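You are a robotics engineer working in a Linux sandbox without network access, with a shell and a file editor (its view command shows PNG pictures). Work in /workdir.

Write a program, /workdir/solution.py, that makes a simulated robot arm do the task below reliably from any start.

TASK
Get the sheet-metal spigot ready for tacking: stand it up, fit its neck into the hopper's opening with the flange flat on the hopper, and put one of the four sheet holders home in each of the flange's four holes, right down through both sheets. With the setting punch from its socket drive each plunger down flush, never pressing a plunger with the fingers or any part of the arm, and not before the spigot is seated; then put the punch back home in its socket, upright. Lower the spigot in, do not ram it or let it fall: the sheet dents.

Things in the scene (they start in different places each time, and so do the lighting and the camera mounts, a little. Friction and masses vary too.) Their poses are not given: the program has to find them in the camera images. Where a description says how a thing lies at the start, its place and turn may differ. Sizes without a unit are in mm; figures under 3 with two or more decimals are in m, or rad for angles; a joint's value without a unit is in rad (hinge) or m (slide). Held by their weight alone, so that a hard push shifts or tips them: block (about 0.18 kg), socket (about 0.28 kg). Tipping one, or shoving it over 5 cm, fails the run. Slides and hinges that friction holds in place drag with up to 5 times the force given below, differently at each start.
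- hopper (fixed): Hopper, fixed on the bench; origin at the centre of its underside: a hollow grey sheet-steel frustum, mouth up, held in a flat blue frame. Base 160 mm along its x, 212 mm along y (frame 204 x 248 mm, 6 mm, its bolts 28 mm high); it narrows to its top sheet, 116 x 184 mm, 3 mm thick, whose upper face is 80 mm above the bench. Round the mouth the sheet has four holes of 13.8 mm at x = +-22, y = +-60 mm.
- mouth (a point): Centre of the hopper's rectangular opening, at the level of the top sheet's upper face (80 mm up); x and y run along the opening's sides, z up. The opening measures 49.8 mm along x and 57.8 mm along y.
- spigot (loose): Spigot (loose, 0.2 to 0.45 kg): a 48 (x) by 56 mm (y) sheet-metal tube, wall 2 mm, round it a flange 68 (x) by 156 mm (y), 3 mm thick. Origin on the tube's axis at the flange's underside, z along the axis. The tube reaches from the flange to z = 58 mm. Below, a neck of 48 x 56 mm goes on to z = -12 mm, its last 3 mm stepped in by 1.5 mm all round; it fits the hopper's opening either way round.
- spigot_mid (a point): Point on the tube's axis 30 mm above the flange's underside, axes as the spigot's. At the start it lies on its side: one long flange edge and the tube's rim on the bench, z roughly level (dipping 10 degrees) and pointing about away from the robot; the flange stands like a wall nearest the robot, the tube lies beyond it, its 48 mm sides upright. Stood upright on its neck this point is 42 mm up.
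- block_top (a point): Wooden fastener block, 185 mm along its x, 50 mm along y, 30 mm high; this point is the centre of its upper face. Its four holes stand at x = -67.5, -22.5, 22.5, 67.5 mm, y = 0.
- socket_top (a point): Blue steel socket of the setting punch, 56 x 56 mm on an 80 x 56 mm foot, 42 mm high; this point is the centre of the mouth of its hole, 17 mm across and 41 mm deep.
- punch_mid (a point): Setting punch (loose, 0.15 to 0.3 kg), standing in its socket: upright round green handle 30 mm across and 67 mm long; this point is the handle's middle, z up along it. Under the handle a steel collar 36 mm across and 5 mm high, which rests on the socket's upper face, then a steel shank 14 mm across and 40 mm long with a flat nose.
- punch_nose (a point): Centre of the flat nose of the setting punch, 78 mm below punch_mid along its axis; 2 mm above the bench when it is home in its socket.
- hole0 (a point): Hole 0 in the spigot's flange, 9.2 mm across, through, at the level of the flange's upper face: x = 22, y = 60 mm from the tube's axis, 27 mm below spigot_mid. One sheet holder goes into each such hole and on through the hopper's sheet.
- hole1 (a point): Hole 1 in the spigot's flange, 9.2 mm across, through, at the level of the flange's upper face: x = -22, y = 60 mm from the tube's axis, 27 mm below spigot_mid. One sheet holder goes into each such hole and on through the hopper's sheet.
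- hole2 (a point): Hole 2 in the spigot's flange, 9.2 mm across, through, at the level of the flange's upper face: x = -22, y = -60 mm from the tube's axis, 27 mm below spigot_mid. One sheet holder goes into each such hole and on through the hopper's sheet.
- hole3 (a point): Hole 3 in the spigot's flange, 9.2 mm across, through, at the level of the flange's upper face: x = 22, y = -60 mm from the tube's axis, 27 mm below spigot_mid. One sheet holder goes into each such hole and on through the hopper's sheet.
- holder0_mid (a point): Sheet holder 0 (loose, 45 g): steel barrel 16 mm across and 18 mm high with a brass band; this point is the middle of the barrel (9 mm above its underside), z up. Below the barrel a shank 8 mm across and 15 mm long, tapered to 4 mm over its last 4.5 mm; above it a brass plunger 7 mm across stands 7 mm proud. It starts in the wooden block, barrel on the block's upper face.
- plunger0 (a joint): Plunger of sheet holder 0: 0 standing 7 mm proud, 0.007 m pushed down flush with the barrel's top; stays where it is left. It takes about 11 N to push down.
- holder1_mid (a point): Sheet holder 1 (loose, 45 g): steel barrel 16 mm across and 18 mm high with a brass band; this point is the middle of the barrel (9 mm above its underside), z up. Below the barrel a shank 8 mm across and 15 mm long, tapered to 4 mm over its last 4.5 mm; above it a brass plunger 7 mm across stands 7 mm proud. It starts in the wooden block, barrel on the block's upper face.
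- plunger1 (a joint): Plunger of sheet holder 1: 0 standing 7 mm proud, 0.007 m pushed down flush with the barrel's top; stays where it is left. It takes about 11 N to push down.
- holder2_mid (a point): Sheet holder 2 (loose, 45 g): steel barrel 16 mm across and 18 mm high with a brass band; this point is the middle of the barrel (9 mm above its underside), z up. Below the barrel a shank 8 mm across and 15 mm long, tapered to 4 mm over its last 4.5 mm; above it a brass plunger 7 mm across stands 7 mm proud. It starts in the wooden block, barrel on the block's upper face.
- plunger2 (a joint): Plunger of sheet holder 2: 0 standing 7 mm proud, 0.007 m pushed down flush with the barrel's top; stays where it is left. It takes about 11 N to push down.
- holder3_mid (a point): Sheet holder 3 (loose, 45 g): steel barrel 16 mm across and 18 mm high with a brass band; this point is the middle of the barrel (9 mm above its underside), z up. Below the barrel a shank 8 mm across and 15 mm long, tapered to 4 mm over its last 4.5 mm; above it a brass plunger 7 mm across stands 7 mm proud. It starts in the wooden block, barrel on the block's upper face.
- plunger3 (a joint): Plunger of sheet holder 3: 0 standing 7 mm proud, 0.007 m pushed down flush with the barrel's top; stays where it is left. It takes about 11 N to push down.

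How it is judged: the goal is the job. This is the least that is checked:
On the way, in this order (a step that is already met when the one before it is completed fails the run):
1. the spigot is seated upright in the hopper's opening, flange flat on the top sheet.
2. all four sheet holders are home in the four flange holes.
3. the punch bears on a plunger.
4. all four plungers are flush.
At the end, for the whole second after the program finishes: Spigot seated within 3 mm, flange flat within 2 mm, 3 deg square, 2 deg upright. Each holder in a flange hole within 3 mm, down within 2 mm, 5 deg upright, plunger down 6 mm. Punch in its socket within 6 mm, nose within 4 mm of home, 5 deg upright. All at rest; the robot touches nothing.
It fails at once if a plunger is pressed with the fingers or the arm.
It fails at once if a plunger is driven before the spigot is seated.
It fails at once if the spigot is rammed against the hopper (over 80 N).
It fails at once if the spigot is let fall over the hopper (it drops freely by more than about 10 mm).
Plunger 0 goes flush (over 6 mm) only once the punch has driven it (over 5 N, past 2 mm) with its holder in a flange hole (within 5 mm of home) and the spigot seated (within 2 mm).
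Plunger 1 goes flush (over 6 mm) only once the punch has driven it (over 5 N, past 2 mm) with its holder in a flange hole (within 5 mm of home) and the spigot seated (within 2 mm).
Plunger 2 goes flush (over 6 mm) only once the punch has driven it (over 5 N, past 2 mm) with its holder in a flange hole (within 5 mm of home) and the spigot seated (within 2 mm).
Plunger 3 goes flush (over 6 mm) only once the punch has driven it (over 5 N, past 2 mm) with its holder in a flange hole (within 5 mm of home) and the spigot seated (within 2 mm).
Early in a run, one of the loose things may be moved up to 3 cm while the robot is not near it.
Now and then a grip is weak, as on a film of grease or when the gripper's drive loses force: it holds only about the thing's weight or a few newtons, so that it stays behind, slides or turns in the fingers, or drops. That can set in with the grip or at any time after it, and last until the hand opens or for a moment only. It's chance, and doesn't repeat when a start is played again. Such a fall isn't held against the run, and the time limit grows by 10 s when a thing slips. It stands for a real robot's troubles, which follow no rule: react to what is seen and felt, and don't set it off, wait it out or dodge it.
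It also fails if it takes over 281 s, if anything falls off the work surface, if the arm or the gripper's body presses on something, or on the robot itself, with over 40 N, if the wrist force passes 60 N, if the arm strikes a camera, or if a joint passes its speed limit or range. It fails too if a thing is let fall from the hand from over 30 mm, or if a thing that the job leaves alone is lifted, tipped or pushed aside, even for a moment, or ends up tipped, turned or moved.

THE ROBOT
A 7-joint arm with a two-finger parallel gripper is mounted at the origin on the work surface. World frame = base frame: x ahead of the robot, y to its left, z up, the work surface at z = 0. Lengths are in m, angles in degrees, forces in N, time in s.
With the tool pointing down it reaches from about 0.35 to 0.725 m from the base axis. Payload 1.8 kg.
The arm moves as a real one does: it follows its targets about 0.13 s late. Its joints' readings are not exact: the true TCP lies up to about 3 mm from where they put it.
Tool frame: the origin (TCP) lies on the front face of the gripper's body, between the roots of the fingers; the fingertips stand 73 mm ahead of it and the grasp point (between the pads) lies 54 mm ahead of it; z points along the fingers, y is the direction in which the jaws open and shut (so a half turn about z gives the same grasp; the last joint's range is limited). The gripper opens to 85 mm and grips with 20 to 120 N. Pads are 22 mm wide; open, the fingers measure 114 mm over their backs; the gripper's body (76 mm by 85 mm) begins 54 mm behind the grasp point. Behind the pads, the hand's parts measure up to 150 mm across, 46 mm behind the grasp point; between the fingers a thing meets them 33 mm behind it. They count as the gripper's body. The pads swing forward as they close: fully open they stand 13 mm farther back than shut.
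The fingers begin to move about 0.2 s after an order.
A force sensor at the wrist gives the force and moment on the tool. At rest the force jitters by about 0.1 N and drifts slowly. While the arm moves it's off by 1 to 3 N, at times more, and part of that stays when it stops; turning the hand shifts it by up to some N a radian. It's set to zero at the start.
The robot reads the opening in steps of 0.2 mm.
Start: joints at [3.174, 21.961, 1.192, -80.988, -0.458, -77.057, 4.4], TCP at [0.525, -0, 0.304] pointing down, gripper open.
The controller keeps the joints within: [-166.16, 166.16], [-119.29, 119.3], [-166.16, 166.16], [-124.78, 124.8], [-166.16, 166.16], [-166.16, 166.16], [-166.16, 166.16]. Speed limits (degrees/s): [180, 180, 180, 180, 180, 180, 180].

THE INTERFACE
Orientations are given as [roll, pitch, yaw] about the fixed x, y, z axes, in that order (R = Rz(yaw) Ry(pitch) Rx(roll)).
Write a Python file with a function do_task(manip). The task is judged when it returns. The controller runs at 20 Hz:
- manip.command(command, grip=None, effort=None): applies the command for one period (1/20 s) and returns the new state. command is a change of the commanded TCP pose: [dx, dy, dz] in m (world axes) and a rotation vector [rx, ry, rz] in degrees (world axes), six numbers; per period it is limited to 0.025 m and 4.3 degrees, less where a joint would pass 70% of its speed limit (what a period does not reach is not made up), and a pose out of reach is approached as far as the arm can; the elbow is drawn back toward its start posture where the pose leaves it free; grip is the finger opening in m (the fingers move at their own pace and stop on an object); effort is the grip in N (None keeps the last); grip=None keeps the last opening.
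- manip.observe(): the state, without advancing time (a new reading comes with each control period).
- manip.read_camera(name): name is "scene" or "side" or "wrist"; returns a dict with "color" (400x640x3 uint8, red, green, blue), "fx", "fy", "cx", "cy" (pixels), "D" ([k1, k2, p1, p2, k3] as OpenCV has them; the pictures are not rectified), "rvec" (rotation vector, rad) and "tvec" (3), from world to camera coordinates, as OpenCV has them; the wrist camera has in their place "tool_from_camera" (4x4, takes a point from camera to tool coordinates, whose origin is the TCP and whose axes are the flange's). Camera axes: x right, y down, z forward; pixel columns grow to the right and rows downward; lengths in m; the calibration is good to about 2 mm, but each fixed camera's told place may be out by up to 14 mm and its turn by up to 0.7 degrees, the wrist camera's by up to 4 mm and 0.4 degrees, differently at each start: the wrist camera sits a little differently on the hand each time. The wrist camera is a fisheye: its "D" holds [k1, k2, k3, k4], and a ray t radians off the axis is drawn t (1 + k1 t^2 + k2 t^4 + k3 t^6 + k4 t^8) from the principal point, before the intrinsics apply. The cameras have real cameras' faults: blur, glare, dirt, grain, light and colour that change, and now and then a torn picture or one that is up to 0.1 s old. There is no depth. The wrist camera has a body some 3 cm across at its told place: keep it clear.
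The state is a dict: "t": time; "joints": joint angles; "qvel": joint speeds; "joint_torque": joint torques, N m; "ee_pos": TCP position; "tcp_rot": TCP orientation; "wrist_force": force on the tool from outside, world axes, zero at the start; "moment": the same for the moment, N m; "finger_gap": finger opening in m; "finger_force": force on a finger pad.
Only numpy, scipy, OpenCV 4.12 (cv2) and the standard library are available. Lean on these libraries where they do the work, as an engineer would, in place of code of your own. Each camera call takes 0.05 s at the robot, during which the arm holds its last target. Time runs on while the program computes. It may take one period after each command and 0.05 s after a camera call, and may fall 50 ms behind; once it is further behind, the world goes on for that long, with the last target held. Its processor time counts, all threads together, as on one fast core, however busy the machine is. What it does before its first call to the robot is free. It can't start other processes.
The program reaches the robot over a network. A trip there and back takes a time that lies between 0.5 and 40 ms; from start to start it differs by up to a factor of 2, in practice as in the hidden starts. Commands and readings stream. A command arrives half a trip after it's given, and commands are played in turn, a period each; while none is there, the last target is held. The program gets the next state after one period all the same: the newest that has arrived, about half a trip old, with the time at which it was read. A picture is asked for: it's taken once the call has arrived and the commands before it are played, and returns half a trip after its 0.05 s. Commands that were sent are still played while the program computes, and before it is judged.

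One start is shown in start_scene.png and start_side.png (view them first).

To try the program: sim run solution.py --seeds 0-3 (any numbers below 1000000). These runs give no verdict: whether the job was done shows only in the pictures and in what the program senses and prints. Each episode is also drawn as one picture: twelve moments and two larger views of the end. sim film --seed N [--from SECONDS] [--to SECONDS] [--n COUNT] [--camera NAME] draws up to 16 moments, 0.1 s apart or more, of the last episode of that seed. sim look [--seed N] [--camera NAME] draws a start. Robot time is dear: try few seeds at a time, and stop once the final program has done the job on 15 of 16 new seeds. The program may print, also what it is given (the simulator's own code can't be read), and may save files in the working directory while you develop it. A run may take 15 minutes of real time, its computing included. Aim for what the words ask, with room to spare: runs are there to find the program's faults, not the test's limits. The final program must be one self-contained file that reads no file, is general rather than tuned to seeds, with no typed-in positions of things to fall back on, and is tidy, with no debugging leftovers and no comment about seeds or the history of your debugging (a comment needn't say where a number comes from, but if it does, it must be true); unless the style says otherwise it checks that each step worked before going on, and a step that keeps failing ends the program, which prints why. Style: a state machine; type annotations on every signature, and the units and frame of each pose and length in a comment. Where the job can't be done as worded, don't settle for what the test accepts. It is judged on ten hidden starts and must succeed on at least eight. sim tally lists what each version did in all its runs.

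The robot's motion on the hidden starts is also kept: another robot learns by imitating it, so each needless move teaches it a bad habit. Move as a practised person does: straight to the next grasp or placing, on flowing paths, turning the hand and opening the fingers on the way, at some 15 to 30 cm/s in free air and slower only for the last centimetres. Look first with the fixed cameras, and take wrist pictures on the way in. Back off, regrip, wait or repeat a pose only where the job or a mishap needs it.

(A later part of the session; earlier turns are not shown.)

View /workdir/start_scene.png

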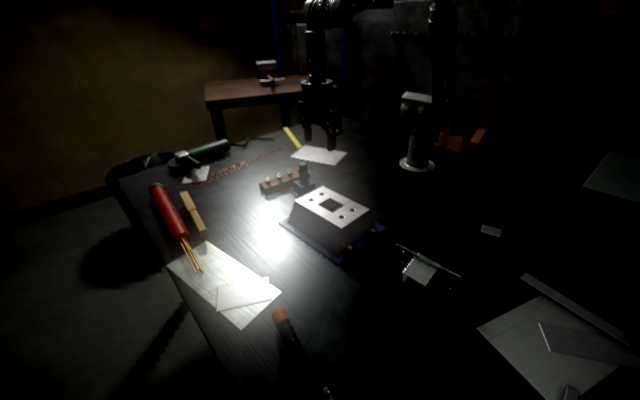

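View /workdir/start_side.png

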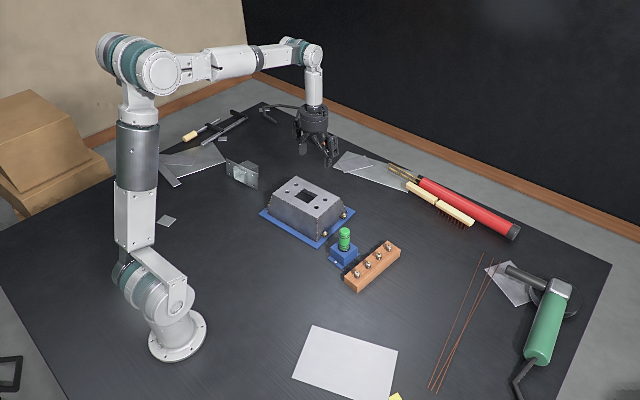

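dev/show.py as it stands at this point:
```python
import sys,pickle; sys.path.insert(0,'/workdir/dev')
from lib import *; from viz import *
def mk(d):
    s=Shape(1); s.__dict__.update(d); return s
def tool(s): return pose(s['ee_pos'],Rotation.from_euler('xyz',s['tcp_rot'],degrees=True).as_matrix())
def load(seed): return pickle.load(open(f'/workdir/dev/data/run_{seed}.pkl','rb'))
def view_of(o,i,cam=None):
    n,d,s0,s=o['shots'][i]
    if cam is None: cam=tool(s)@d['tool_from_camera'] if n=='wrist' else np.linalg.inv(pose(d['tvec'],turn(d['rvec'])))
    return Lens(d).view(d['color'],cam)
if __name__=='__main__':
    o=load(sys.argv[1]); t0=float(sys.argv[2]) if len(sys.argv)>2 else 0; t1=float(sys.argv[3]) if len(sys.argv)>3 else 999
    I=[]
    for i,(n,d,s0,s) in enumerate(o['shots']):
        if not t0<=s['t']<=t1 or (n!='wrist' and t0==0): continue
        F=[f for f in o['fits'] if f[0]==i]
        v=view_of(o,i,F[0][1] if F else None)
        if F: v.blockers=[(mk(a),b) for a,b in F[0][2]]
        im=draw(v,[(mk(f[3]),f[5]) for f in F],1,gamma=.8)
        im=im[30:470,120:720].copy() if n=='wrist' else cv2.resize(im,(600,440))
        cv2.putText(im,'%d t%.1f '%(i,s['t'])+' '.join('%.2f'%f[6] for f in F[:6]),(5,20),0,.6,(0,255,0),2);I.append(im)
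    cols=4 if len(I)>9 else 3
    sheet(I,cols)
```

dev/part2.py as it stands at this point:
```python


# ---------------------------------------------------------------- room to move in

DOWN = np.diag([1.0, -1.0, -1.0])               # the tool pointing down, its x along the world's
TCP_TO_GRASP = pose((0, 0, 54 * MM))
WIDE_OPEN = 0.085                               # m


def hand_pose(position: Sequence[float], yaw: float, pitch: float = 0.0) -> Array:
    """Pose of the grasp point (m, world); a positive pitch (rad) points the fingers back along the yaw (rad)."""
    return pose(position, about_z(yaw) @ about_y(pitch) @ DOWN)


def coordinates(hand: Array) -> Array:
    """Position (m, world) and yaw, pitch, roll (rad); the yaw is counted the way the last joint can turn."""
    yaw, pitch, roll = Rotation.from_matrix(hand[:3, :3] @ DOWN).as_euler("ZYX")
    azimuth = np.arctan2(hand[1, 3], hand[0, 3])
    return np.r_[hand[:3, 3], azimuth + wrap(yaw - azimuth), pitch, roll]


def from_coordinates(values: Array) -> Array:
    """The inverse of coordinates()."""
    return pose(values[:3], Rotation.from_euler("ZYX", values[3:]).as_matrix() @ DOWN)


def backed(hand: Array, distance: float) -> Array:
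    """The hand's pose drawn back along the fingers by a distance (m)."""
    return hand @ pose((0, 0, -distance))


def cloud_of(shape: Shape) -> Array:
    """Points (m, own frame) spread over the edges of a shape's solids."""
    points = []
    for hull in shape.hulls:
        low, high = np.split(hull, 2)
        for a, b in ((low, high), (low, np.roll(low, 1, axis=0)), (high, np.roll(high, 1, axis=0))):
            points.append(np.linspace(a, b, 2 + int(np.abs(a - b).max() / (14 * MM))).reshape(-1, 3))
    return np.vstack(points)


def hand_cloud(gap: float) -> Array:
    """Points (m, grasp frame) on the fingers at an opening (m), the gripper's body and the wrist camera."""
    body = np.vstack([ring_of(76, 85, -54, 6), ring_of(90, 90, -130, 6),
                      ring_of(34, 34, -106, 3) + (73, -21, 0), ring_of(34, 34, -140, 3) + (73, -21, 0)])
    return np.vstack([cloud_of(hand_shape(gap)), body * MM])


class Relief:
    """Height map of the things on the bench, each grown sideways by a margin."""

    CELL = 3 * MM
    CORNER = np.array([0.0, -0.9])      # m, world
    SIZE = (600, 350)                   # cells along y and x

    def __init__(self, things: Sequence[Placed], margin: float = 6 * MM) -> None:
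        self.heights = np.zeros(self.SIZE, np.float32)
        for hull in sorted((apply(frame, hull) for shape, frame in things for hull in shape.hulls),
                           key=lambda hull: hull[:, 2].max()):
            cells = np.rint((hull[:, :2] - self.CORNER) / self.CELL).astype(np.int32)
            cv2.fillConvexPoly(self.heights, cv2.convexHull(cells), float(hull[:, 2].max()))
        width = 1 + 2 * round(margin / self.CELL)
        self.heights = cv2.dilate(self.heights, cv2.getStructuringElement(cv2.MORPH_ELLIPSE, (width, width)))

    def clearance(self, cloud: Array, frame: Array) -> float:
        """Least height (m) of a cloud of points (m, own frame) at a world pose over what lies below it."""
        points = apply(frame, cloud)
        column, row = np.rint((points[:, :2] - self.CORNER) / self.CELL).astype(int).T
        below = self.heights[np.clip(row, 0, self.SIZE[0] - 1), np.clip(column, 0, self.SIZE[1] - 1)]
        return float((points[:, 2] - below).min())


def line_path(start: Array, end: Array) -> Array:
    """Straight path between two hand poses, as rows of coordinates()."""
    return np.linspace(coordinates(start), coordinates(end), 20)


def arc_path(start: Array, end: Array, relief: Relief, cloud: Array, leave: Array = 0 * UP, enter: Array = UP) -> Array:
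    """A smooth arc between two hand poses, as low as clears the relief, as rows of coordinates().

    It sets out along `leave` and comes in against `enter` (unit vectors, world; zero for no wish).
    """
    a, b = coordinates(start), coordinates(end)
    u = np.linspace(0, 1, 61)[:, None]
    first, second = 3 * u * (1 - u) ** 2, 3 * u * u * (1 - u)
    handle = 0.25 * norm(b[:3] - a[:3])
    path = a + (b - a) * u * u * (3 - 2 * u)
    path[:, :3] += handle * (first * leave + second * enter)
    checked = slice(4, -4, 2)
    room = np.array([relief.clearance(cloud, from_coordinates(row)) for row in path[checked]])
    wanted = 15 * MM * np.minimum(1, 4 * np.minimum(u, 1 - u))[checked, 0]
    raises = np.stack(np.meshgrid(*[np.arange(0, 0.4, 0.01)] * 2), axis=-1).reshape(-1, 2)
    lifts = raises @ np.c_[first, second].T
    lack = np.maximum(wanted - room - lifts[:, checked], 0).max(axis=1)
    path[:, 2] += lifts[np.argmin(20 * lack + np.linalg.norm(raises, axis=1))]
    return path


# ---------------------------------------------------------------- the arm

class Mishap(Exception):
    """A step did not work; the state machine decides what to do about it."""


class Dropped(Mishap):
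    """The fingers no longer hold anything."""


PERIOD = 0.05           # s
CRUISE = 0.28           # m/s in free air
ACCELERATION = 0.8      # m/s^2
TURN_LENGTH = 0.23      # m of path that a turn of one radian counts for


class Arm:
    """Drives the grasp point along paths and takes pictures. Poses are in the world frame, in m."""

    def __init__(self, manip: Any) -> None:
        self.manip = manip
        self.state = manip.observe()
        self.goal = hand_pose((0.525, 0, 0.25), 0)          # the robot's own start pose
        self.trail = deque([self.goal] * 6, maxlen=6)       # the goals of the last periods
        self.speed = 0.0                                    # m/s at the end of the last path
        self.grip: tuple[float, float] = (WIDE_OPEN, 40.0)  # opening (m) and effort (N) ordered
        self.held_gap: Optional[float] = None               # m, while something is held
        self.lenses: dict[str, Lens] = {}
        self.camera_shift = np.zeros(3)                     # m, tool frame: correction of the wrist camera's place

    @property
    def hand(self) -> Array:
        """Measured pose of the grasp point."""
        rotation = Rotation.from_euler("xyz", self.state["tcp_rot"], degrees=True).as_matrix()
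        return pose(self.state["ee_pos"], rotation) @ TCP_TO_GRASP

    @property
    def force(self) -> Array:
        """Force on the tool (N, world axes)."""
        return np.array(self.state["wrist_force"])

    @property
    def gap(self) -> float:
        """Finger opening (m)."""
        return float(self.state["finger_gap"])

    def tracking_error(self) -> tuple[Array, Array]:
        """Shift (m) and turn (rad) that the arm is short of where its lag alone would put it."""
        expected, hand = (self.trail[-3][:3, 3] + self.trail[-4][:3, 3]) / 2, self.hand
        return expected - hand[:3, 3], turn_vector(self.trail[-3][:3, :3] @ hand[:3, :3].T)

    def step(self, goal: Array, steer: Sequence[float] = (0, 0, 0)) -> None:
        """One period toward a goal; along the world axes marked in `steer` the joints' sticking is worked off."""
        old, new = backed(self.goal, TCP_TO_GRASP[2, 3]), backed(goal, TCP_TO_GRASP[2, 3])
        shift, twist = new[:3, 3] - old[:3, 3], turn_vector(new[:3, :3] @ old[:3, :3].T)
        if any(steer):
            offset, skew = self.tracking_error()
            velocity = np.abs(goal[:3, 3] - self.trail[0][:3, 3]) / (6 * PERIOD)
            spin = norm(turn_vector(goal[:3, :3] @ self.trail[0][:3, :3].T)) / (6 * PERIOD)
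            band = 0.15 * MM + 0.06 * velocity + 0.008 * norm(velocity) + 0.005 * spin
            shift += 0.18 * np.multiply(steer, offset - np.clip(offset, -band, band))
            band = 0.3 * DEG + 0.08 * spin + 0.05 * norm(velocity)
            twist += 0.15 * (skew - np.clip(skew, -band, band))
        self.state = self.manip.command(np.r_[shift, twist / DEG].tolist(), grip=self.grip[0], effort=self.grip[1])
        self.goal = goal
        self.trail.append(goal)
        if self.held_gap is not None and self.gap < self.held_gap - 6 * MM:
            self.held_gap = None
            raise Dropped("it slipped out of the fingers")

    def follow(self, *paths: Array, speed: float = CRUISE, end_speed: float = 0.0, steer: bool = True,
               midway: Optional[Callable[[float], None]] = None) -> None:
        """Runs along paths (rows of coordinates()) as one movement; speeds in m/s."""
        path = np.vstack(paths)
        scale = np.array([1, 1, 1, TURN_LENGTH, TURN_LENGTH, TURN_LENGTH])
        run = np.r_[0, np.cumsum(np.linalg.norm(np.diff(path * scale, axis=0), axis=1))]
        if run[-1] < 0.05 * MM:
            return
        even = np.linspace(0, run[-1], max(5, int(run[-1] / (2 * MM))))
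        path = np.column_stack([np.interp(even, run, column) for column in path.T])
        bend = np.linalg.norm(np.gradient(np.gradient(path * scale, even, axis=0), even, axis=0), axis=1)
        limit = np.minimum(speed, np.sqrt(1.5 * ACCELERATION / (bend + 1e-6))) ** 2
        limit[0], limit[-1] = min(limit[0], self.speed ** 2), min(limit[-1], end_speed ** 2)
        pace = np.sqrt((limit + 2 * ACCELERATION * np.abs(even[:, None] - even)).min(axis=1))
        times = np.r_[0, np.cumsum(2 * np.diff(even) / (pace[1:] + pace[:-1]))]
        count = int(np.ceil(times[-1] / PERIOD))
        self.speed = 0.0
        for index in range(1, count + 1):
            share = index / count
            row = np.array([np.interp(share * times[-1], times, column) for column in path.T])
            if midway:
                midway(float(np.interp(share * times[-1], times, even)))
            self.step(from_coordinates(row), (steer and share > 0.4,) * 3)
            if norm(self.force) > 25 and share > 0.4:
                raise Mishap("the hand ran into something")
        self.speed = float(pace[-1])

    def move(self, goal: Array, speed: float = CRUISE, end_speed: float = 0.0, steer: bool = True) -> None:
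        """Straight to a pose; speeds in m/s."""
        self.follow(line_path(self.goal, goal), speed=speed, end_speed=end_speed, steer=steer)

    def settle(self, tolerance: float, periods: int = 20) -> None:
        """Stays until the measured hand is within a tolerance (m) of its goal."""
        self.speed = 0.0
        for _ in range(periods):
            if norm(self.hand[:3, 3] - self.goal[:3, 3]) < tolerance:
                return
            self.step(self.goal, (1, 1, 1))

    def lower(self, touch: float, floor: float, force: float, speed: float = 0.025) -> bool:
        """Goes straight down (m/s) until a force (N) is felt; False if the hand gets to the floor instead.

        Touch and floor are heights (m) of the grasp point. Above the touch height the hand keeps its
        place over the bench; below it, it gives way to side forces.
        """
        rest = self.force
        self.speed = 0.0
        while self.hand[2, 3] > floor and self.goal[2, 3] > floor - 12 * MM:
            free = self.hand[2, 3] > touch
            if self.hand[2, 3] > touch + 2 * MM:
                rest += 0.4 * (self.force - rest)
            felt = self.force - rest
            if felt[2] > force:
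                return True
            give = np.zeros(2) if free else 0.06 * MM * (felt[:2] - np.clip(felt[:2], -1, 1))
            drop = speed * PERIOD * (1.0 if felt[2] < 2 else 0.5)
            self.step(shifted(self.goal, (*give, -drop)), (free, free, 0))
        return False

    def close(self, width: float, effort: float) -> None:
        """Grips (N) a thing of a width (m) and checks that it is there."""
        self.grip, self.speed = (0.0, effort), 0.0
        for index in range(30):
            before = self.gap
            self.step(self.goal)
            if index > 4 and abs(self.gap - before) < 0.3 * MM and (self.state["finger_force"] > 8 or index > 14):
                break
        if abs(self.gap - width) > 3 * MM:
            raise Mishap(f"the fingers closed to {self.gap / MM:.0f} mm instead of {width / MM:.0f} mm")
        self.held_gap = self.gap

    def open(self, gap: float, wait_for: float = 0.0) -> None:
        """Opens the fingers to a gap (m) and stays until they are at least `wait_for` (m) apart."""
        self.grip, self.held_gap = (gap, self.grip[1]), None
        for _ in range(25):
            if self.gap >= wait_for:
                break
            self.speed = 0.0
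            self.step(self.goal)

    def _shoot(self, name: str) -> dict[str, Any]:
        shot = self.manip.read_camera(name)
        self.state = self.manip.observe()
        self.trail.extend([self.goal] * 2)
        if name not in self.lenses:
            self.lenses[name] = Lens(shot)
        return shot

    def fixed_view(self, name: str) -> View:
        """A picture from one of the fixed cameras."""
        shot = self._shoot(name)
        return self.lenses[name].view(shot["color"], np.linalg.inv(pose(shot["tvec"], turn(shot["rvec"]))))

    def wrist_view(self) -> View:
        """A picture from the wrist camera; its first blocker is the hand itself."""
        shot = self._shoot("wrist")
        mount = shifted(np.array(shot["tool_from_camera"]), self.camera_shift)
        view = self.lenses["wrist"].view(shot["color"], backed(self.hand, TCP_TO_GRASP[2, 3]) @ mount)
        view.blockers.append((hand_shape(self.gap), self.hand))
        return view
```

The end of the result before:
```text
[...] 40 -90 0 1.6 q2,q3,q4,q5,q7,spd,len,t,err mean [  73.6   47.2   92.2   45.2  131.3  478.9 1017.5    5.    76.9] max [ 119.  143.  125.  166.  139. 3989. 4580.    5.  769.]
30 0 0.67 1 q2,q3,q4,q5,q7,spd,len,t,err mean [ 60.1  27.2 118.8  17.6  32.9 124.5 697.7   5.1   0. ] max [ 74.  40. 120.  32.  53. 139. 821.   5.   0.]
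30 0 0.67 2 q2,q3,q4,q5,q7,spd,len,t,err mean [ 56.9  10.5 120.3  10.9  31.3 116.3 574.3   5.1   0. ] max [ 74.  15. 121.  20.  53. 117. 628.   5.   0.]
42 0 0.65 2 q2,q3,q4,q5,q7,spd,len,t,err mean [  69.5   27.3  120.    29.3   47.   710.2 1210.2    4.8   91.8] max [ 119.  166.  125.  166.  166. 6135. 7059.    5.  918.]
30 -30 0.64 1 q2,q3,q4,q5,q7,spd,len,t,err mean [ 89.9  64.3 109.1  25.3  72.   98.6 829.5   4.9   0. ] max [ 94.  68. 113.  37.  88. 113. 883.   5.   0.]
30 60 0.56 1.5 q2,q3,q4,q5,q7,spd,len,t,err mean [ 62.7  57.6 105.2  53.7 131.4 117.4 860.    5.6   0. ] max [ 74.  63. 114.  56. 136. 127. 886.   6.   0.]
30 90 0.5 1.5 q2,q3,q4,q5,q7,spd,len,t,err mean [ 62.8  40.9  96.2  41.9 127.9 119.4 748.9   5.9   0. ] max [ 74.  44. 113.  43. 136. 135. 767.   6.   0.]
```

```bash
cd /workdir/dev; cat > id.py <<'E'
from show import *
from scipy.optimize import least_squares
from scipy import signal
np.set_printoptions(suppress=True,precision=3,linewidth=170)
o=load(8)
T=np.array([l[2]['t'] for l in o['log']]);P=np.array([l[2]['ee_pos'] for l in o['log']])
C=np.array([.525,0,.304])+np.cumsum([l[0][:3] for l in o['log']],0)
def cyl(p): return np.c_[np.hypot(p[:,0],p[:,1]),.55*np.arctan2(p[:,1],p[:,0]),p[:,2]]/MM
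P,C=cyl(P),cyl(C)
t=np.arange(13.7,47,.05)
Ci=np.c_[[np.interp(t,T,c) for c in C.T]].T;Pi=np.c_[[np.interp(t,T,c) for c in P.T]].T
N=36
for ax in range(3):
    d=np.diff(Ci[:,ax],prepend=Ci[0,ax]);X=np.c_[[np.roll(d,k) for k in range(N)]].T[N:];y=(Pi-Ci)[N:,ax]
    D=np.diff(np.eye(N),2,axis=0)*8
    h=np.linalg.lstsq(np.r_[X,D],np.r_[y,np.zeros(N-2)],rcond=None)[0];print(ax,'step',1+h,'rms',np.std(X@h-y))
G=cyl(np.array([backed(g,.054)[:3,3] for g in o['goals']]))
for k in np.flatnonzero((T>21.5)&(T<27.2)): print('%.2f'%T[k],G[k].round(1),(P[k]-G[k]).round(1),(C[k]-G[k]).round(1))
E
python3 id.py
```

```text
0 step [0.249 0.201 0.267 0.469 0.727 0.938 1.05  1.066 1.028 0.986 0.97  0.982 1.006 1.025 1.028 1.02  1.009 1.004 1.002 1.    0.994 0.986 0.979 0.975 0.973 0.97  0.969 0.974
 0.986 1.    1.019 1.045 1.066 1.049 0.967 0.83 ] rms 0.9916158235001649
1 step [-0.063 -0.01   0.228  0.638  1.008  1.151  1.094  1.     0.971  0.993  1.012  1.011  1.001  0.993  0.996  1.005  1.014  1.013  1.001  0.988  0.985  0.993  1.004  1.005
  0.995  0.993  1.014  1.044  1.047  1.002  0.948  0.942  0.995  1.051  1.04   0.949] rms 1.385695592342478
2 step [-0.255  0.184  0.533  0.753  0.846  0.881  0.933  0.977  0.986  0.976  0.976  0.987  1.006  1.017  1.011  1.001  0.999  1.002  1.003  1.012  1.028  1.032  1.019  0.997
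  0.975  0.969  0.991  1.024  1.038  1.023  1.     0.985  0.978  0.978  1.003  1.066] rms 1.5446074206867588
21.55 [535.8 -92.3 239.1] [  6.3  38.5 -18.3] [ 0.1  1.  -0.3]
21.60 [ 534.  -105.9  242.2] [  5.8  41.  -15.5] [ 0.1  1.  -0.3]
21.65 [ 532.5 -119.8  244.6] [  5.2  41.9 -13. ] [ 0.1  1.  -0.3]
21.70 [ 531.3 -133.8  246.5] [  4.3  42.3 -10.9] [ 0.   1.  -0.3]
21.75 [ 530.5 -147.9  247.9] [ 3.4 42.7 -9.1] [ 0.   1.  -0.3]
21.80 [ 530.  -162.1  248.9] [ 2.5 43.2 -7.6] [-0.   1.  -0.3]
21.85 [ 529.9 -176.3  249.4] [ 1.5 43.4 -6.3] [-0.   1.  -0.3]
21.90 [ 530.2 -190.6  249.6] [ 0.3 43.5 -5.2] [-0.1  1.  -0.2]
21.95 [ 530.7 -204.8  249.4] [-0.7 43.5 -4.1] [-0.1  1.  -0.1]
22.00 [ 531.7 -219.   248.8] [-1.7 43.5 -2.9] [-0.1  1.   0.1]
22.05 [ 533.  -233.   247.8] [-2.8 43.4 -1.3] [-0.1  1.   0.3]
22.10 [ 534.6 -247.   246.5] [-3.9 43.2  0.9] [-0.2  1.   0.4]
22.15 [ 536.6 -260.9  244.7] [-4.9 42.7  3.2] [-0.2  1.   0.4]
22.20 [ 538.9 -274.5  242.5] [-6.  42.2  4.9] [-0.2  1.   0.4]
22.25 [ 541.5 -288.   239.8] [-7.4 41.8  6.4] [-0.2  1.   0.4]
22.30 [ 544.4 -301.1  236.5] [-8.3 41.3  7.8] [-0.3  1.   0.4]
22.35 [ 547.6 -314.   232.6] [-9.2 40.5  9.5] [-0.3  1.   0.4]
22.40 [ 550.9 -326.5  227.9] [-9.9 39.6 11.4] [-0.3  1.   0.4]
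22.45 [ 554.5 -338.4  222.1] [-10.5  38.4  13.7] [-0.3  0.9  0.4]
22.50 [ 558.1 -349.5  215.1] [-10.9  36.7  16.6] [-0.3  0.9  0.4]
22.55 [ 561.2 -358.6  206.8] [-10.7  33.4  19.8] [-0.4  0.9  0.4]
22.60 [ 563.5 -364.9  197.9] [-9.5 27.7 22.7] [-0.4  0.9  0.4]
22.65 [ 564.7 -368.1  188.7] [-7.4 19.3 24.6] [-0.4  0.9  0.4]
22.70 [ 565.  -368.9  179.5] [-4.4  8.7 26.5] [-0.4  0.9  0.4]
22.75 [ 565.  -368.9  171.7] [-0.9  1.3 27.2] [-0.4  0.9  0.4]
22.80 [ 565.  -368.9  165.9] [ 0.1 -1.5 24.4] [-0.4  0.9  0.4]
22.85 [ 565.  -368.9  162. ] [ 0.7 -0.6 19.7] [-0.4  0.9  0.4]
23.03 [ 565.  -368.8  158.3] [ 0.4 -0.2  6.9] [-0.4  0.9  0.4]
23.08 [ 564.9 -368.6  153.2] [ 0.4 -0.5 10.8] [-0.4  0.9  0.4]
23.13 [ 564.9 -368.3  147.7] [ 0.6 -0.8 13.9] [-0.4  0.9  0.4]
23.18 [ 564.9 -367.9  142.2] [ 0.5 -0.7 15.4] [-0.4  0.9  0.4]
23.23 [ 564.8 -367.7  136.7] [ 0.3 -0.4 15.9] [-0.4  0.9  0.4]
23.28 [ 564.8 -367.6  131.1] [ 0.1  0.  16. ] [-0.4  0.9  0.4]
23.33 [ 564.8 -367.6  125.6] [-0.1  0.5 15.9] [-0.4  0.9  0.4]
23.38 [ 564.8 -367.6  120.1] [-0.2  0.9 15.8] [-0.4  0.9  0.4]
23.43 [ 564.8 -367.6  114.7] [-0.3  1.2 15.6] [-0.4  0.9  0.4]
23.48 [ 564.8 -367.6  110.5] [-0.3  1.4 14.2] [-0.4  0.9  0.4]
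23.53 [ 564.8 -367.6  108.3] [-0.4  1.5 10.9] [-0.4  0.9  0.4]
23.58 [ 564.8 -367.6  107. ] [-0.5  1.4  7.6] [-0.3  0.8  0.4]
23.63 [ 564.8 -367.6  107. ] [-0.6  1.3  4.2] [-0.2  0.7  0.4]
23.68 [ 564.8 -367.6  107. ] [-0.5  1.1  2.1] [-0.1  0.6  0.4]
23.73 [ 564.8 -367.6  107. ] [-0.4  1.   1. ] [-0.1  0.5  0.4]
23.78 [ 564.8 -367.6  107. ] [-0.2  0.8  0.7] [-0.   0.4  0.4]
23.83 [ 564.8 -367.6  107. ] [-0.   0.6  0.5] [-0.   0.4  0.4]
23.88 [ 564.8 -367.6  107. ] [0.  0.5 0.5] [-0.   0.4  0.4]
23.93 [ 564.8 -367.6  107. ] [0.1 0.4 0.4] [-0.   0.4  0.4]
23.98 [ 564.8 -367.6  107. ] [0.1 0.4 0.3] [-0.   0.4  0.4]
24.03 [ 564.8 -367.6  107. ] [0.1 0.4 0.2] [-0.   0.4  0.4]
24.08 [ 564.8 -367.6  107. ] [0.  0.4 0.1] [-0.   0.4  0.4]
24.13 [ 564.8 -367.6  107. ] [-0.1  0.4  0.1] [-0.   0.4  0.4]
24.18 [ 564.8 -367.6  107. ] [0.1 0.3 0.2] [-0.   0.4  0.4]
24.23 [ 564.8 -367.6  107. ] [0.1 0.4 0.2] [-0.   0.4  0.4]
24.28 [ 564.8 -367.6  108.4] [ 0.1  0.4 -1.2] [-0.   0.4  0.4]
24.33 [ 564.8 -367.6  110.9] [ 0.1  0.4 -3.7] [-0.   0.4  0.4]
24.38 [ 564.8 -367.6  115.7] [ 0.1  0.4 -8.5] [-0.   0.4  0.4]
24.43 [ 564.8 -367.6  122.4] [ -0.2   0.5 -14.9] [-0.   0.4  0.4]
24.48 [ 564.7 -367.   131.1] [ -1.8  -0.  -21.6] [-0.   0.4  0.4]
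24.53 [ 564.  -364.2  141.1] [ -2.1  -3.  -26.8] [-0.   0.4  0.4]
24.58 [ 562.7 -358.8  151.5] [ -0.8  -8.8 -29.7] [0.  0.4 0.4]
24.63 [ 560.8 -350.7  162. ] [  1.1 -16.5 -31. ] [0.  0.5 0.4]
24.68 [ 558.8 -341.2  171.5] [  2.5 -23.7 -30.6] [0.  0.5 0.4]
24.73 [ 556.8 -330.8  180.1] [  3.2 -28.4 -29.1] [0.  0.5 0.4]
24.78 [ 555.  -319.8  187.9] [  3.6 -31.1 -27.1] [0.  0.5 0.4]
24.83 [ 553.3 -308.3  195.1] [  3.5 -32.8 -25.1] [0.  0.5 0.4]
24.88 [ 551.8 -296.4  201.8] [  3.3 -34.2 -23.3] [0.1 0.5 0.4]
24.93 [ 550.5 -284.3  208. ] [  2.8 -35.3 -21.7] [0.1 0.5 0.4]
24.98 [ 549.5 -271.8  213.7] [  2.2 -36.2 -20.3] [0.1 0.5 0.4]
25.03 [ 548.8 -259.2  219.1] [  1.5 -36.8 -19.1] [0.1 0.5 0.4]
25.08 [ 548.4 -246.4  224.2] [  0.8 -37.3 -18. ] [0.1 0.5 0.4]
25.13 [ 548.2 -233.4  228.9] [ -0.  -37.8 -16.9] [0.1 0.4 0.4]
25.18 [ 548.4 -220.4  233.3] [ -0.8 -38.2 -16. ] [0.1 0.4 0.4]
25.23 [ 548.9 -207.2  237.4] [ -1.7 -38.5 -15.1] [0.1 0.4 0.4]
25.28 [ 549.7 -194.   241.1] [ -2.5 -38.7 -14.2] [0.1 0.4 0.4]
25.33 [ 550.8 -180.8  244.6] [ -3.4 -38.9 -13.3] [0.2 0.4 0.4]
25.38 [ 552.3 -167.5  247.7] [ -4.3 -39.  -12.4] [0.2 0.4 0.4]
25.43 [ 554.1 -154.3  250.5] [ -5.2 -39.1 -11.5] [0.2 0.4 0.4]
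25.48 [ 556.2 -141.   252.9] [ -6.1 -39.1 -10.5] [0.2 0.4 0.4]
25.53 [ 558.6 -127.8  254.9] [ -7.  -39.   -9.4] [0.2 0.4 0.4]
25.58 [ 561.4 -114.7  256.5] [ -8.1 -38.8  -7.6] [0.2 0.4 0.4]
25.63 [ 564.5 -101.7  257.5] [ -9.  -38.7  -5.1] [0.2 0.4 0.4]
25.68 [567.9 -88.7 257.9] [ -9.8 -38.6  -2.6] [0.2 0.4 0.4]
25.73 [571.7 -76.  257.6] [-10.8 -38.2  -0.6] [0.2 0.4 0.4]
25.78 [575.7 -63.5 256.2] [-11.6 -37.7   1.7] [0.2 0.4 0.4]
25.83 [579.9 -51.3 253.5] [-12.4 -36.9   4.6] [0.2 0.4 0.4]
25.88 [584.  -40.5 249.1] [-12.7 -35.2   8.4] [0.3 0.4 0.4]
25.93 [587.3 -32.2 243.3] [-11.9 -31.   12.5] [0.3 0.4 0.4]
25.98 [589.6 -26.7 236.2] [-10.6 -24.5  16.3] [0.3 0.4 0.4]
26.03 [591.  -23.6 228. ] [ -8.4 -15.8  19.8] [0.3 0.3 0.4]
26.08 [591.3 -22.7 218.5] [-6.1 -6.  23.1] [0.3 0.3 0.4]
26.13 [591.3 -22.7 209.8] [-3.2 -1.6 25.5] [0.3 0.3 0.4]
26.18 [591.3 -22.7 203. ] [ 0.3 -1.1 25.4] [0.3 0.3 0.4]
26.23 [591.3 -22.7 198.2] [ 1.  -0.1 21.9] [0.3 0.3 0.4]
26.28 [591.3 -22.7 195.2] [ 1.   1.7 17. ] [0.3 0.3 0.4]
26.40 [591.3 -22.6 193.1] [0.9 1.4 7.3] [0.3 0.3 0.4]
26.45 [591.3 -22.4 190.6] [1.  0.4 7.7] [0.3 0.3 0.4]
26.50 [591.3 -22.3 188.1] [ 1.1 -0.5  8.3] [0.2 0.3 0.2]
26.55 [591.3 -22.1 185.5] [ 1.  -1.   8.4] [0.  0.3 0.2]
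26.60 [591.3 -21.9 183.1] [ 0.7 -1.3  8. ] [-0.1  0.4  0.2]
26.65 [591.3 -21.8 181.2] [ 0.5 -1.7  7.2] [-0.1  0.5  0.2]
26.70 [591.3 -21.8 179.7] [ 0.3 -1.7  6.1] [-0.1  0.7  0.2]
26.75 [591.3 -21.8 178.2] [ 0.1 -1.7  5.3] [-0.1  0.9  0.2]
26.80 [591.3 -21.8 176.7] [ 0.1 -1.6  4.9] [-0.1  1.1  0.2]
26.85 [591.3 -21.8 175.2] [ 0.  -1.4  4.7] [-0.1  1.4  0.2]
26.90 [591.3 -21.8 173.7] [-0.  -0.5  4.6] [-0.2  1.6  0.2]
26.95 [591.3 -21.8 172.2] [-0.1  0.4  4.4] [-0.2  1.7  0.2]
27.00 [591.3 -21.8 170.7] [-0.1  1.   4.4] [-0.2  1.7  0.2]
27.05 [591.3 -21.8 169.2] [0.  1.2 4.5] [-0.2  1.6  0.2]
27.10 [591.3 -21.8 167.7] [0.1 1.2 4.5] [-0.2  1.6  0.2]
27.15 [591.3 -21.8 166.2] [0.1 1.1 5.8] [-0.2  1.6  0.2]
```

```bash
cd /workdir; python3 - <<'E'
s=open('dev/part2.py').read()
a=s.index('    def step(self');b=s.index('    def settle(')
s=s[:a]+'''    def step(self, goal: Array, steer: Sequence[float] = (0, 0, 0)) -> None:
        """One period toward a goal; along the world axes marked in `steer` the joints' sticking is worked off."""
        old, new = backed(self.goal, TCP_TO_GRASP[2, 3]), backed(goal, TCP_TO_GRASP[2, 3])
        shift, twist = new[:3, 3] - old[:3, 3], turn_vector(new[:3, :3] @ old[:3, :3].T)
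        if any(steer):
            offset, skew = self.tracking_error()
            velocity = np.abs(goal[:3, 3] - self.trail[0][:3, 3]) / (6 * PERIOD)
            spin = norm(turn_vector(goal[:3, :3] @ self.trail[0][:3, :3].T)) / (6 * PERIOD)
            band = 0.06 * velocity + 0.004 * norm(velocity) + 0.005 * spin
            offset = offset - np.clip(offset, -band, band)
            nudge = GA * (GP * np.clip(offset, -3 * MM, 3 * MM) - self.trim) * steer
            self.trim += nudge
            shift += nudge + GI * offset * steer + 0.15 * (offset - np.clip(offset, -4 * MM, 4 * MM)) * steer
            band = 0.4 * DEG + 0.08 * spin + 0.05 * norm(velocity)
            twist += 0.1 * (skew - np.clip(skew, -band, band))
        self.state = self.manip.command(np.r_[shift, twist / DEG].tolist(), grip=self.grip[0], effort=self.grip[1])
        self.goal = goal
        self.trail.append(goal)
        if self.held_gap is not None and self.gap < self.held_gap - 6 * MM:
            self.held_gap = None
            raise Dropped("it slipped out of the fingers")

    def follow(self, *legs: tuple[Array, float], end_speed: float = 0.0,
               midway: Optional[Callable[[float], None]] = None) -> None:
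        """Runs along legs, each a path (rows of coordinates()) and its speed (m/s), as one movement.

        `midway` is told in each period how far (m) the hand has come.
        """
        path = np.vstack([np.c_[rows, np.full(len(rows), speed)] for rows, speed in legs])
        scale = np.array([1, 1, 1, TURN_LENGTH, TURN_LENGTH, TURN_LENGTH, 0])
        run = np.r_[0, np.cumsum(np.linalg.norm(np.diff(path * scale, axis=0), axis=1))]
        if run[-1] < 0.05 * MM:
            return
        even = np.linspace(0, run[-1], max(5, int(run[-1] / (2 * MM))))
        path = np.column_stack([np.interp(even, run, column) for column in path.T])
        bend = np.linalg.norm(np.gradient(np.gradient(path * scale, even, axis=0), even, axis=0), axis=1)
        limit = np.minimum(path[:, 6] ** 2, 1.2 * ACCELERATION / (bend + 1e-6))
        limit[0], limit[-1] = min(limit[0], self.speed ** 2), min(limit[-1], end_speed ** 2)
        pace = np.sqrt((limit + 2 * ACCELERATION * np.abs(even[:, None] - even)).min(axis=1))
        times = np.r_[0, np.cumsum(2 * np.diff(even) / (pace[1:] + pace[:-1]))]
        strides = np.diff(np.interp(np.linspace(0, times[-1], 1 + int(np.ceil(times[-1] / PERIOD))), times, even))
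        strides = np.convolve(np.r_[[pace[0] * PERIOD] * 2, strides, [pace[-1] * PERIOD] * 2], np.ones(3), "valid")
        self.speed = 0.0
        for share in np.cumsum(strides) / strides.sum():
            if midway:
                midway(share * run[-1])
            row = np.array([np.interp(share * run[-1], even, column) for column in path.T[:6]])
            self.step(from_coordinates(row), (share > 0.3,) * 3)
            if norm(self.force) > 25 and share > 0.5:
                raise Mishap("the hand ran into something")
        self.speed = float(pace[-1])

    def move(self, goal: Array, speed: float = CRUISE, end_speed: float = 0.0) -> None:
        """Straight to a pose; speeds in m/s."""
        self.follow((line_path(self.goal, goal), speed), end_speed=end_speed)

'''+s[b:]
s=s.replace("        self.speed = 0.0                                    #","        self.trim = np.zeros(3)                             # m, world: how far the command leads the goal\n        self.speed = 0.0                                    #")
s=s.replace("PERIOD = 0.05 ","GA,GP,GI=.22,1.2,.03\nPERIOD = 0.05 ")
open('dev/part2.py','w').write(s)
E
cat dev/part1.py dev/part2.py > dev/probe3.py; cat >> dev/probe3.py <<'E'
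def do_task(m):
    global GA,GP,GI
    np.set_printoptions(suppress=True,precision=1,linewidth=200)
    arm=Arm(m)
    pts=[(.55,.05,.2),(.48,-.25,.18),(.62,-.02,.2),(.6,.1,.2)]
    for g in ((.22,0,0),(.22,1.2,.03),(.15,2.2,0.0),(.12,1.5,.1)):
        GA,GP,GI=g;print(g)
        for p in pts:
            t=hand_pose(p,-np.pi/2)
            arm.follow((arc_path(arm.goal,backed(t,.03),Relief([]),hand_cloud(.03),UP),CRUISE),(line_path(backed(t,.03),t),.08),end_speed=.04)
            arm.wrist_view();E=[]
            for i in range(20):
                arm.step(shifted(arm.goal,(0,0,-.00125)),(1,1,0));E.append((arm.hand-arm.goal)[:2,3]/MM)
            arm.speed=0;E=np.array(E);print(E[::2,0],E[::2,1])
E
sim run dev/probe3.py --seeds 3
```

```text
seed 3: ran (45.51 s)
  peaks (forces smoothed over 0.04 s; joint_speed as a share of its limit): {'wrist_N': 2.01, 'joint_speed': 0.38}
  printed:
    (0.22, 0, 0)
    [-0.   0.2  0.1  0.1  0.1  0.   0.   0.   0.   0. ] [ 0.1 -0.   0.   0.1  0.   0.  -0.  -0.  -0.  -0. ]
    [0.4 0.3 0.2 0.1 0.1 0.  0.  0.  0.  0. ] [ 0.8  0.3  0.2  0.1  0.  -0.  -0.  -0.  -0.  -0. ]
    [0.1 0.2 0.2 0.1 0.1 0.  0.  0.  0.  0. ] [-0.4 -0.4 -0.2 -0.1 -0.1 -0.  -0.  -0.  -0.  -0. ]
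    [0.3 0.5 0.4 0.3 0.1 0.1 0.  0.  0.  0. ] [-1.7 -2.1 -1.8 -1.2 -0.5 -0.2 -0.   0.   0.   0. ]
    (0.22, 1.2, 0.03)
    [-0.3  0.1  0.1  0.1  0.   0.   0.   0.   0.   0. ] [-0.4 -0.8 -0.8 -0.3  0.3  0.4  0.2  0.  -0.   0. ]
    [-0.6 -1.5 -1.9 -0.6  0.3  0.9  1.2  1.4  0.3 -0.8] [-0.5 -2.6 -3.6 -1.1  0.5  1.7  2.4  2.8  0.5 -1.6]
    [-0.4 -0.3 -0.1 -0.  -0.   0.  -0.  -0.  -0.1 -0.2] [-1.9 -2.  -1.1  1.   2.4  3.4  3.8  0.4 -2.3 -4.6]
    [-0.1  0.3  0.4 -0.1 -0.5 -0.9 -0.4  0.   0.3  0.5] [-2.1 -2.7 -2.5  0.7  2.9  5.   2.7  0.  -2.1 -3.7]
    (0.15, 2.2, 0.0)
    [-0.3  0.2  0.3  0.1 -0.1 -0.3 -0.5 -0.2  0.   0.3] [-1.4 -3.1 -3.2 -0.5  1.6  3.1  4.2  1.5 -1.6 -4.1]
    [-1.1 -1.9 -1.9 -0.4  0.8  1.5  1.9  0.9 -1.  -2.5] [-1.3 -3.4 -3.6 -1.   1.   2.6  3.8  1.7 -1.6 -4.5]
    [-0.5 -0.4 -0.1  0.   0.1  0.1  0.1 -0.  -0.2 -0.3] [-2.  -2.2 -0.6  1.8  3.8  5.2  1.4 -1.9 -4.8 -5.7]
    [-0.2  0.3  0.4 -0.2 -0.6 -0.9 -0.2  0.2  0.5  0.9] [-2.3 -3.  -2.5  1.5  4.4  5.8  2.  -1.  -3.7 -5.9]
    (0.12, 1.5, 0.1)
    [-0.4  0.1  0.2  0.3  0.2  0.1  0.  -0.1 -0.2 -0.2] [-0.2 -1.4 -1.8 -1.9 -1.5 -0.7  0.6  1.4  1.8  1.8]
    [-0.6 -1.5 -2.  -1.  -0.   0.7  1.2  1.5  1.7  0.2] [-0.3 -2.4 -3.7 -1.9 -0.3  1.3  2.4  3.   3.3  0.1]
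    [-0.6 -0.4 -0.3 -0.1 -0.  -0.1 -0.1 -0.2 -0.3 -0.4] [-2.7 -2.8  0.2  2.6  4.6  4.6  0.9 -2.2 -5.  -7.1]
    [-0.3  0.1  0.3  0.  -0.3 -0.8 -0.7 -0.2  0.2  0.5] [-1.9 -2.7 -2.7 -0.3  2.6  5.   4.6  1.6 -1.3 -3.8]
seed 3 drawn, picture: /workdir/pics/film_24_3.png
1 run
```

```bash
cd /workdir/dev; cat > t5.py <<'E'
from show import *
np.set_printoptions(suppress=True,precision=2,linewidth=170)
o=load(8);I=[]
def punch(top_d,top_z,z=0):
    s=Shape(3);s.rod(0,0,29.5,45,top_z);s.circle(0,0,top_z,top_d,24);s.rod(0,0,35.4,40,45);s.circle(0,0,40,35.4,24);s.circle(0,0,45,29.5,24);return s
for i in (23,27):
    F=[f for f in o['fits'] if f[0]==i][0];v=view_of(o,i,F[1]);hand=F[2][0][1];v.blockers=[(hand_shape(.03),hand)]
    sh=punch(29,108);f=refine(v,sh,F[4],freedom_of((3,2,4),(.3,1,.3)),hand[:3,:3],(10,6,4,2,1));print((np.linalg.inv(F[4])@f.frame)[:3,3]/MM,turn_vector((np.linalg.inv(F[4])@f.frame)[:3,:3])/DEG,f.match)
    I.append(draw(v,[(sh,f.frame)],4,crop=(700,900)))
    eye=apply(np.linalg.inv(f.frame),v.camera[:3,3]);d=eye[:2]/norm(eye[:2])*.0148
    z=np.arange(40,112,.5);uv=v.pixels(apply(f.frame,np.c_[np.tile(d,(len(z),1)),z*MM])).astype(np.float32)
    g=cv2.remap(v.image,uv[None],None,cv2.INTER_LINEAR)[0,:,1];print(' '.join('%.1f:%d'%a for a in zip(z,g)))
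F=[f for f in o['fits'] if f[0]==22][0];v=view_of(o,22,F[1]);I.append(draw(v,[(sh,shifted(F[5],-.04*UP))],4,crop=(700,900)))
sheet(I,3)
E
cat part1.py part2.py part3.py > lib.py; python3 t5.py
```

View /workdir/m.png

```text
[ 3.11 -0.06  0.05] [-0.08  0.14  0.  ] 0.5386392255493497
40.0:17 40.5:13 41.0:10 41.5:11 42.0:13 42.5:15 43.0:23 43.5:30 44.0:40 44.5:50 45.0:62 45.5:74 46.0:85 46.5:96 47.0:104 47.5:111 48.0:116 48.5:116 49.0:117 49.5:114 50.0:109 50.5:104 51.0:96 51.5:88 52.0:81 52.5:75 53.0:70 53.5:72 54.0:74 54.5:79 55.0:87 55.5:95 56.0:101 56.5:107 57.0:109 57.5:109 58.0:107 58.5:99 59.0:92 59.5:82 60.0:72 60.5:67 61.0:63 61.5:64 62.0:70 62.5:76 63.0:88 63.5:99 64.0:109 64.5:119 65.0:126 65.5:132 66.0:137 66.5:139 67.0:141 67.5:142 68.0:142 68.5:143 69.0:143 69.5:143 70.0:143 70.5:142 71.0:142 71.5:143 72.0:143 72.5:143 73.0:143 73.5:143 74.0:143 74.5:143 75.0:143 75.5:143 76.0:144 76.5:144 77.0:144 77.5:144 78.0:144 78.5:145 79.0:145 79.5:145 80.0:146 80.5:146 81.0:146 81.5:146 82.0:147 82.5:147 83.0:147 83.5:147 84.0:147 84.5:147 85.0:147 85.5:148 86.0:148 86.5:149 87.0:149 87.5:149 88.0:148 88.5:146 89.0:142 89.5:134 90.0:122 90.5:107 91.0:90 91.5:71 92.0:55 92.5:42 93.0:42 93.5:50 94.0:66 94.5:85 95.0:103 95.5:120 96.0:133 96.5:141 97.0:144 97.5:142 98.0:133 98.5:120 99.0:102 99.5:82 100.0:64 100.5:51 101.0:47 101.5:56 102.0:76 102.5:95 103.0:115 103.5:130 104.0:142 104.5:150 105.0:154 105.5:157 106.0:159 106.5:161 107.0:161 107.5:161 108.0:160 108.5:160 109.0:160 109.5:161 110.0:162 110.5:163 111.0:164 111.5:164
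[ 0.65 -2.06 -3.87] [-0.04 -0.62 -0.  ] 0.4248739302907635
40.0:172 40.5:180 41.0:186 41.5:187 42.0:188 42.5:187 43.0:183 43.5:178 44.0:172 44.5:165 45.0:156 45.5:150 46.0:144 46.5:141 47.0:144 47.5:147 48.0:155 48.5:164 49.0:172 49.5:178 50.0:183 50.5:184 51.0:183 51.5:180 52.0:174 52.5:167 53.0:157 53.5:148 54.0:140 54.5:134 55.0:132 55.5:139 56.0:145 56.5:156 57.0:168 57.5:176 58.0:182 58.5:187 59.0:190 59.5:193 60.0:194 60.5:195 61.0:195 61.5:195 62.0:196 62.5:196 63.0:196 63.5:196 64.0:196 64.5:196 65.0:196 65.5:196 66.0:196 66.5:196 67.0:196 67.5:196 68.0:196 68.5:196 69.0:196 69.5:196 70.0:196 70.5:196 71.0:196 71.5:196 72.0:196 72.5:196 73.0:196 73.5:196 74.0:196 74.5:196 75.0:196 75.5:196 76.0:196 76.5:196 77.0:196 77.5:196 78.0:196 78.5:196 79.0:196 79.5:196 80.0:196 80.5:196 81.0:196 81.5:196 82.0:196 82.5:196 83.0:196 83.5:196 84.0:196 84.5:194 85.0:192 85.5:182 86.0:169 86.5:151 87.0:131 87.5:114 88.0:105 88.5:107 89.0:117 89.5:137 90.0:156 90.5:173 91.0:182 91.5:189 92.0:194 92.5:196 93.0:196 93.5:194 94.0:188 94.5:176 95.0:160 95.5:139 96.0:122 96.5:116 97.0:122 97.5:139 98.0:159 98.5:176 99.0:187 99.5:191 100.0:193 100.5:195 101.0:196 101.5:197 102.0:197 102.5:197 103.0:197 103.5:197 104.0:197 104.5:197 105.0:197 105.5:197 106.0:196 106.5:196 107.0:196 107.5:194 108.0:194 108.5:194 109.0:196 109.5:197 110.0:197 110.5:197 111.0:197 111.5:197
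```

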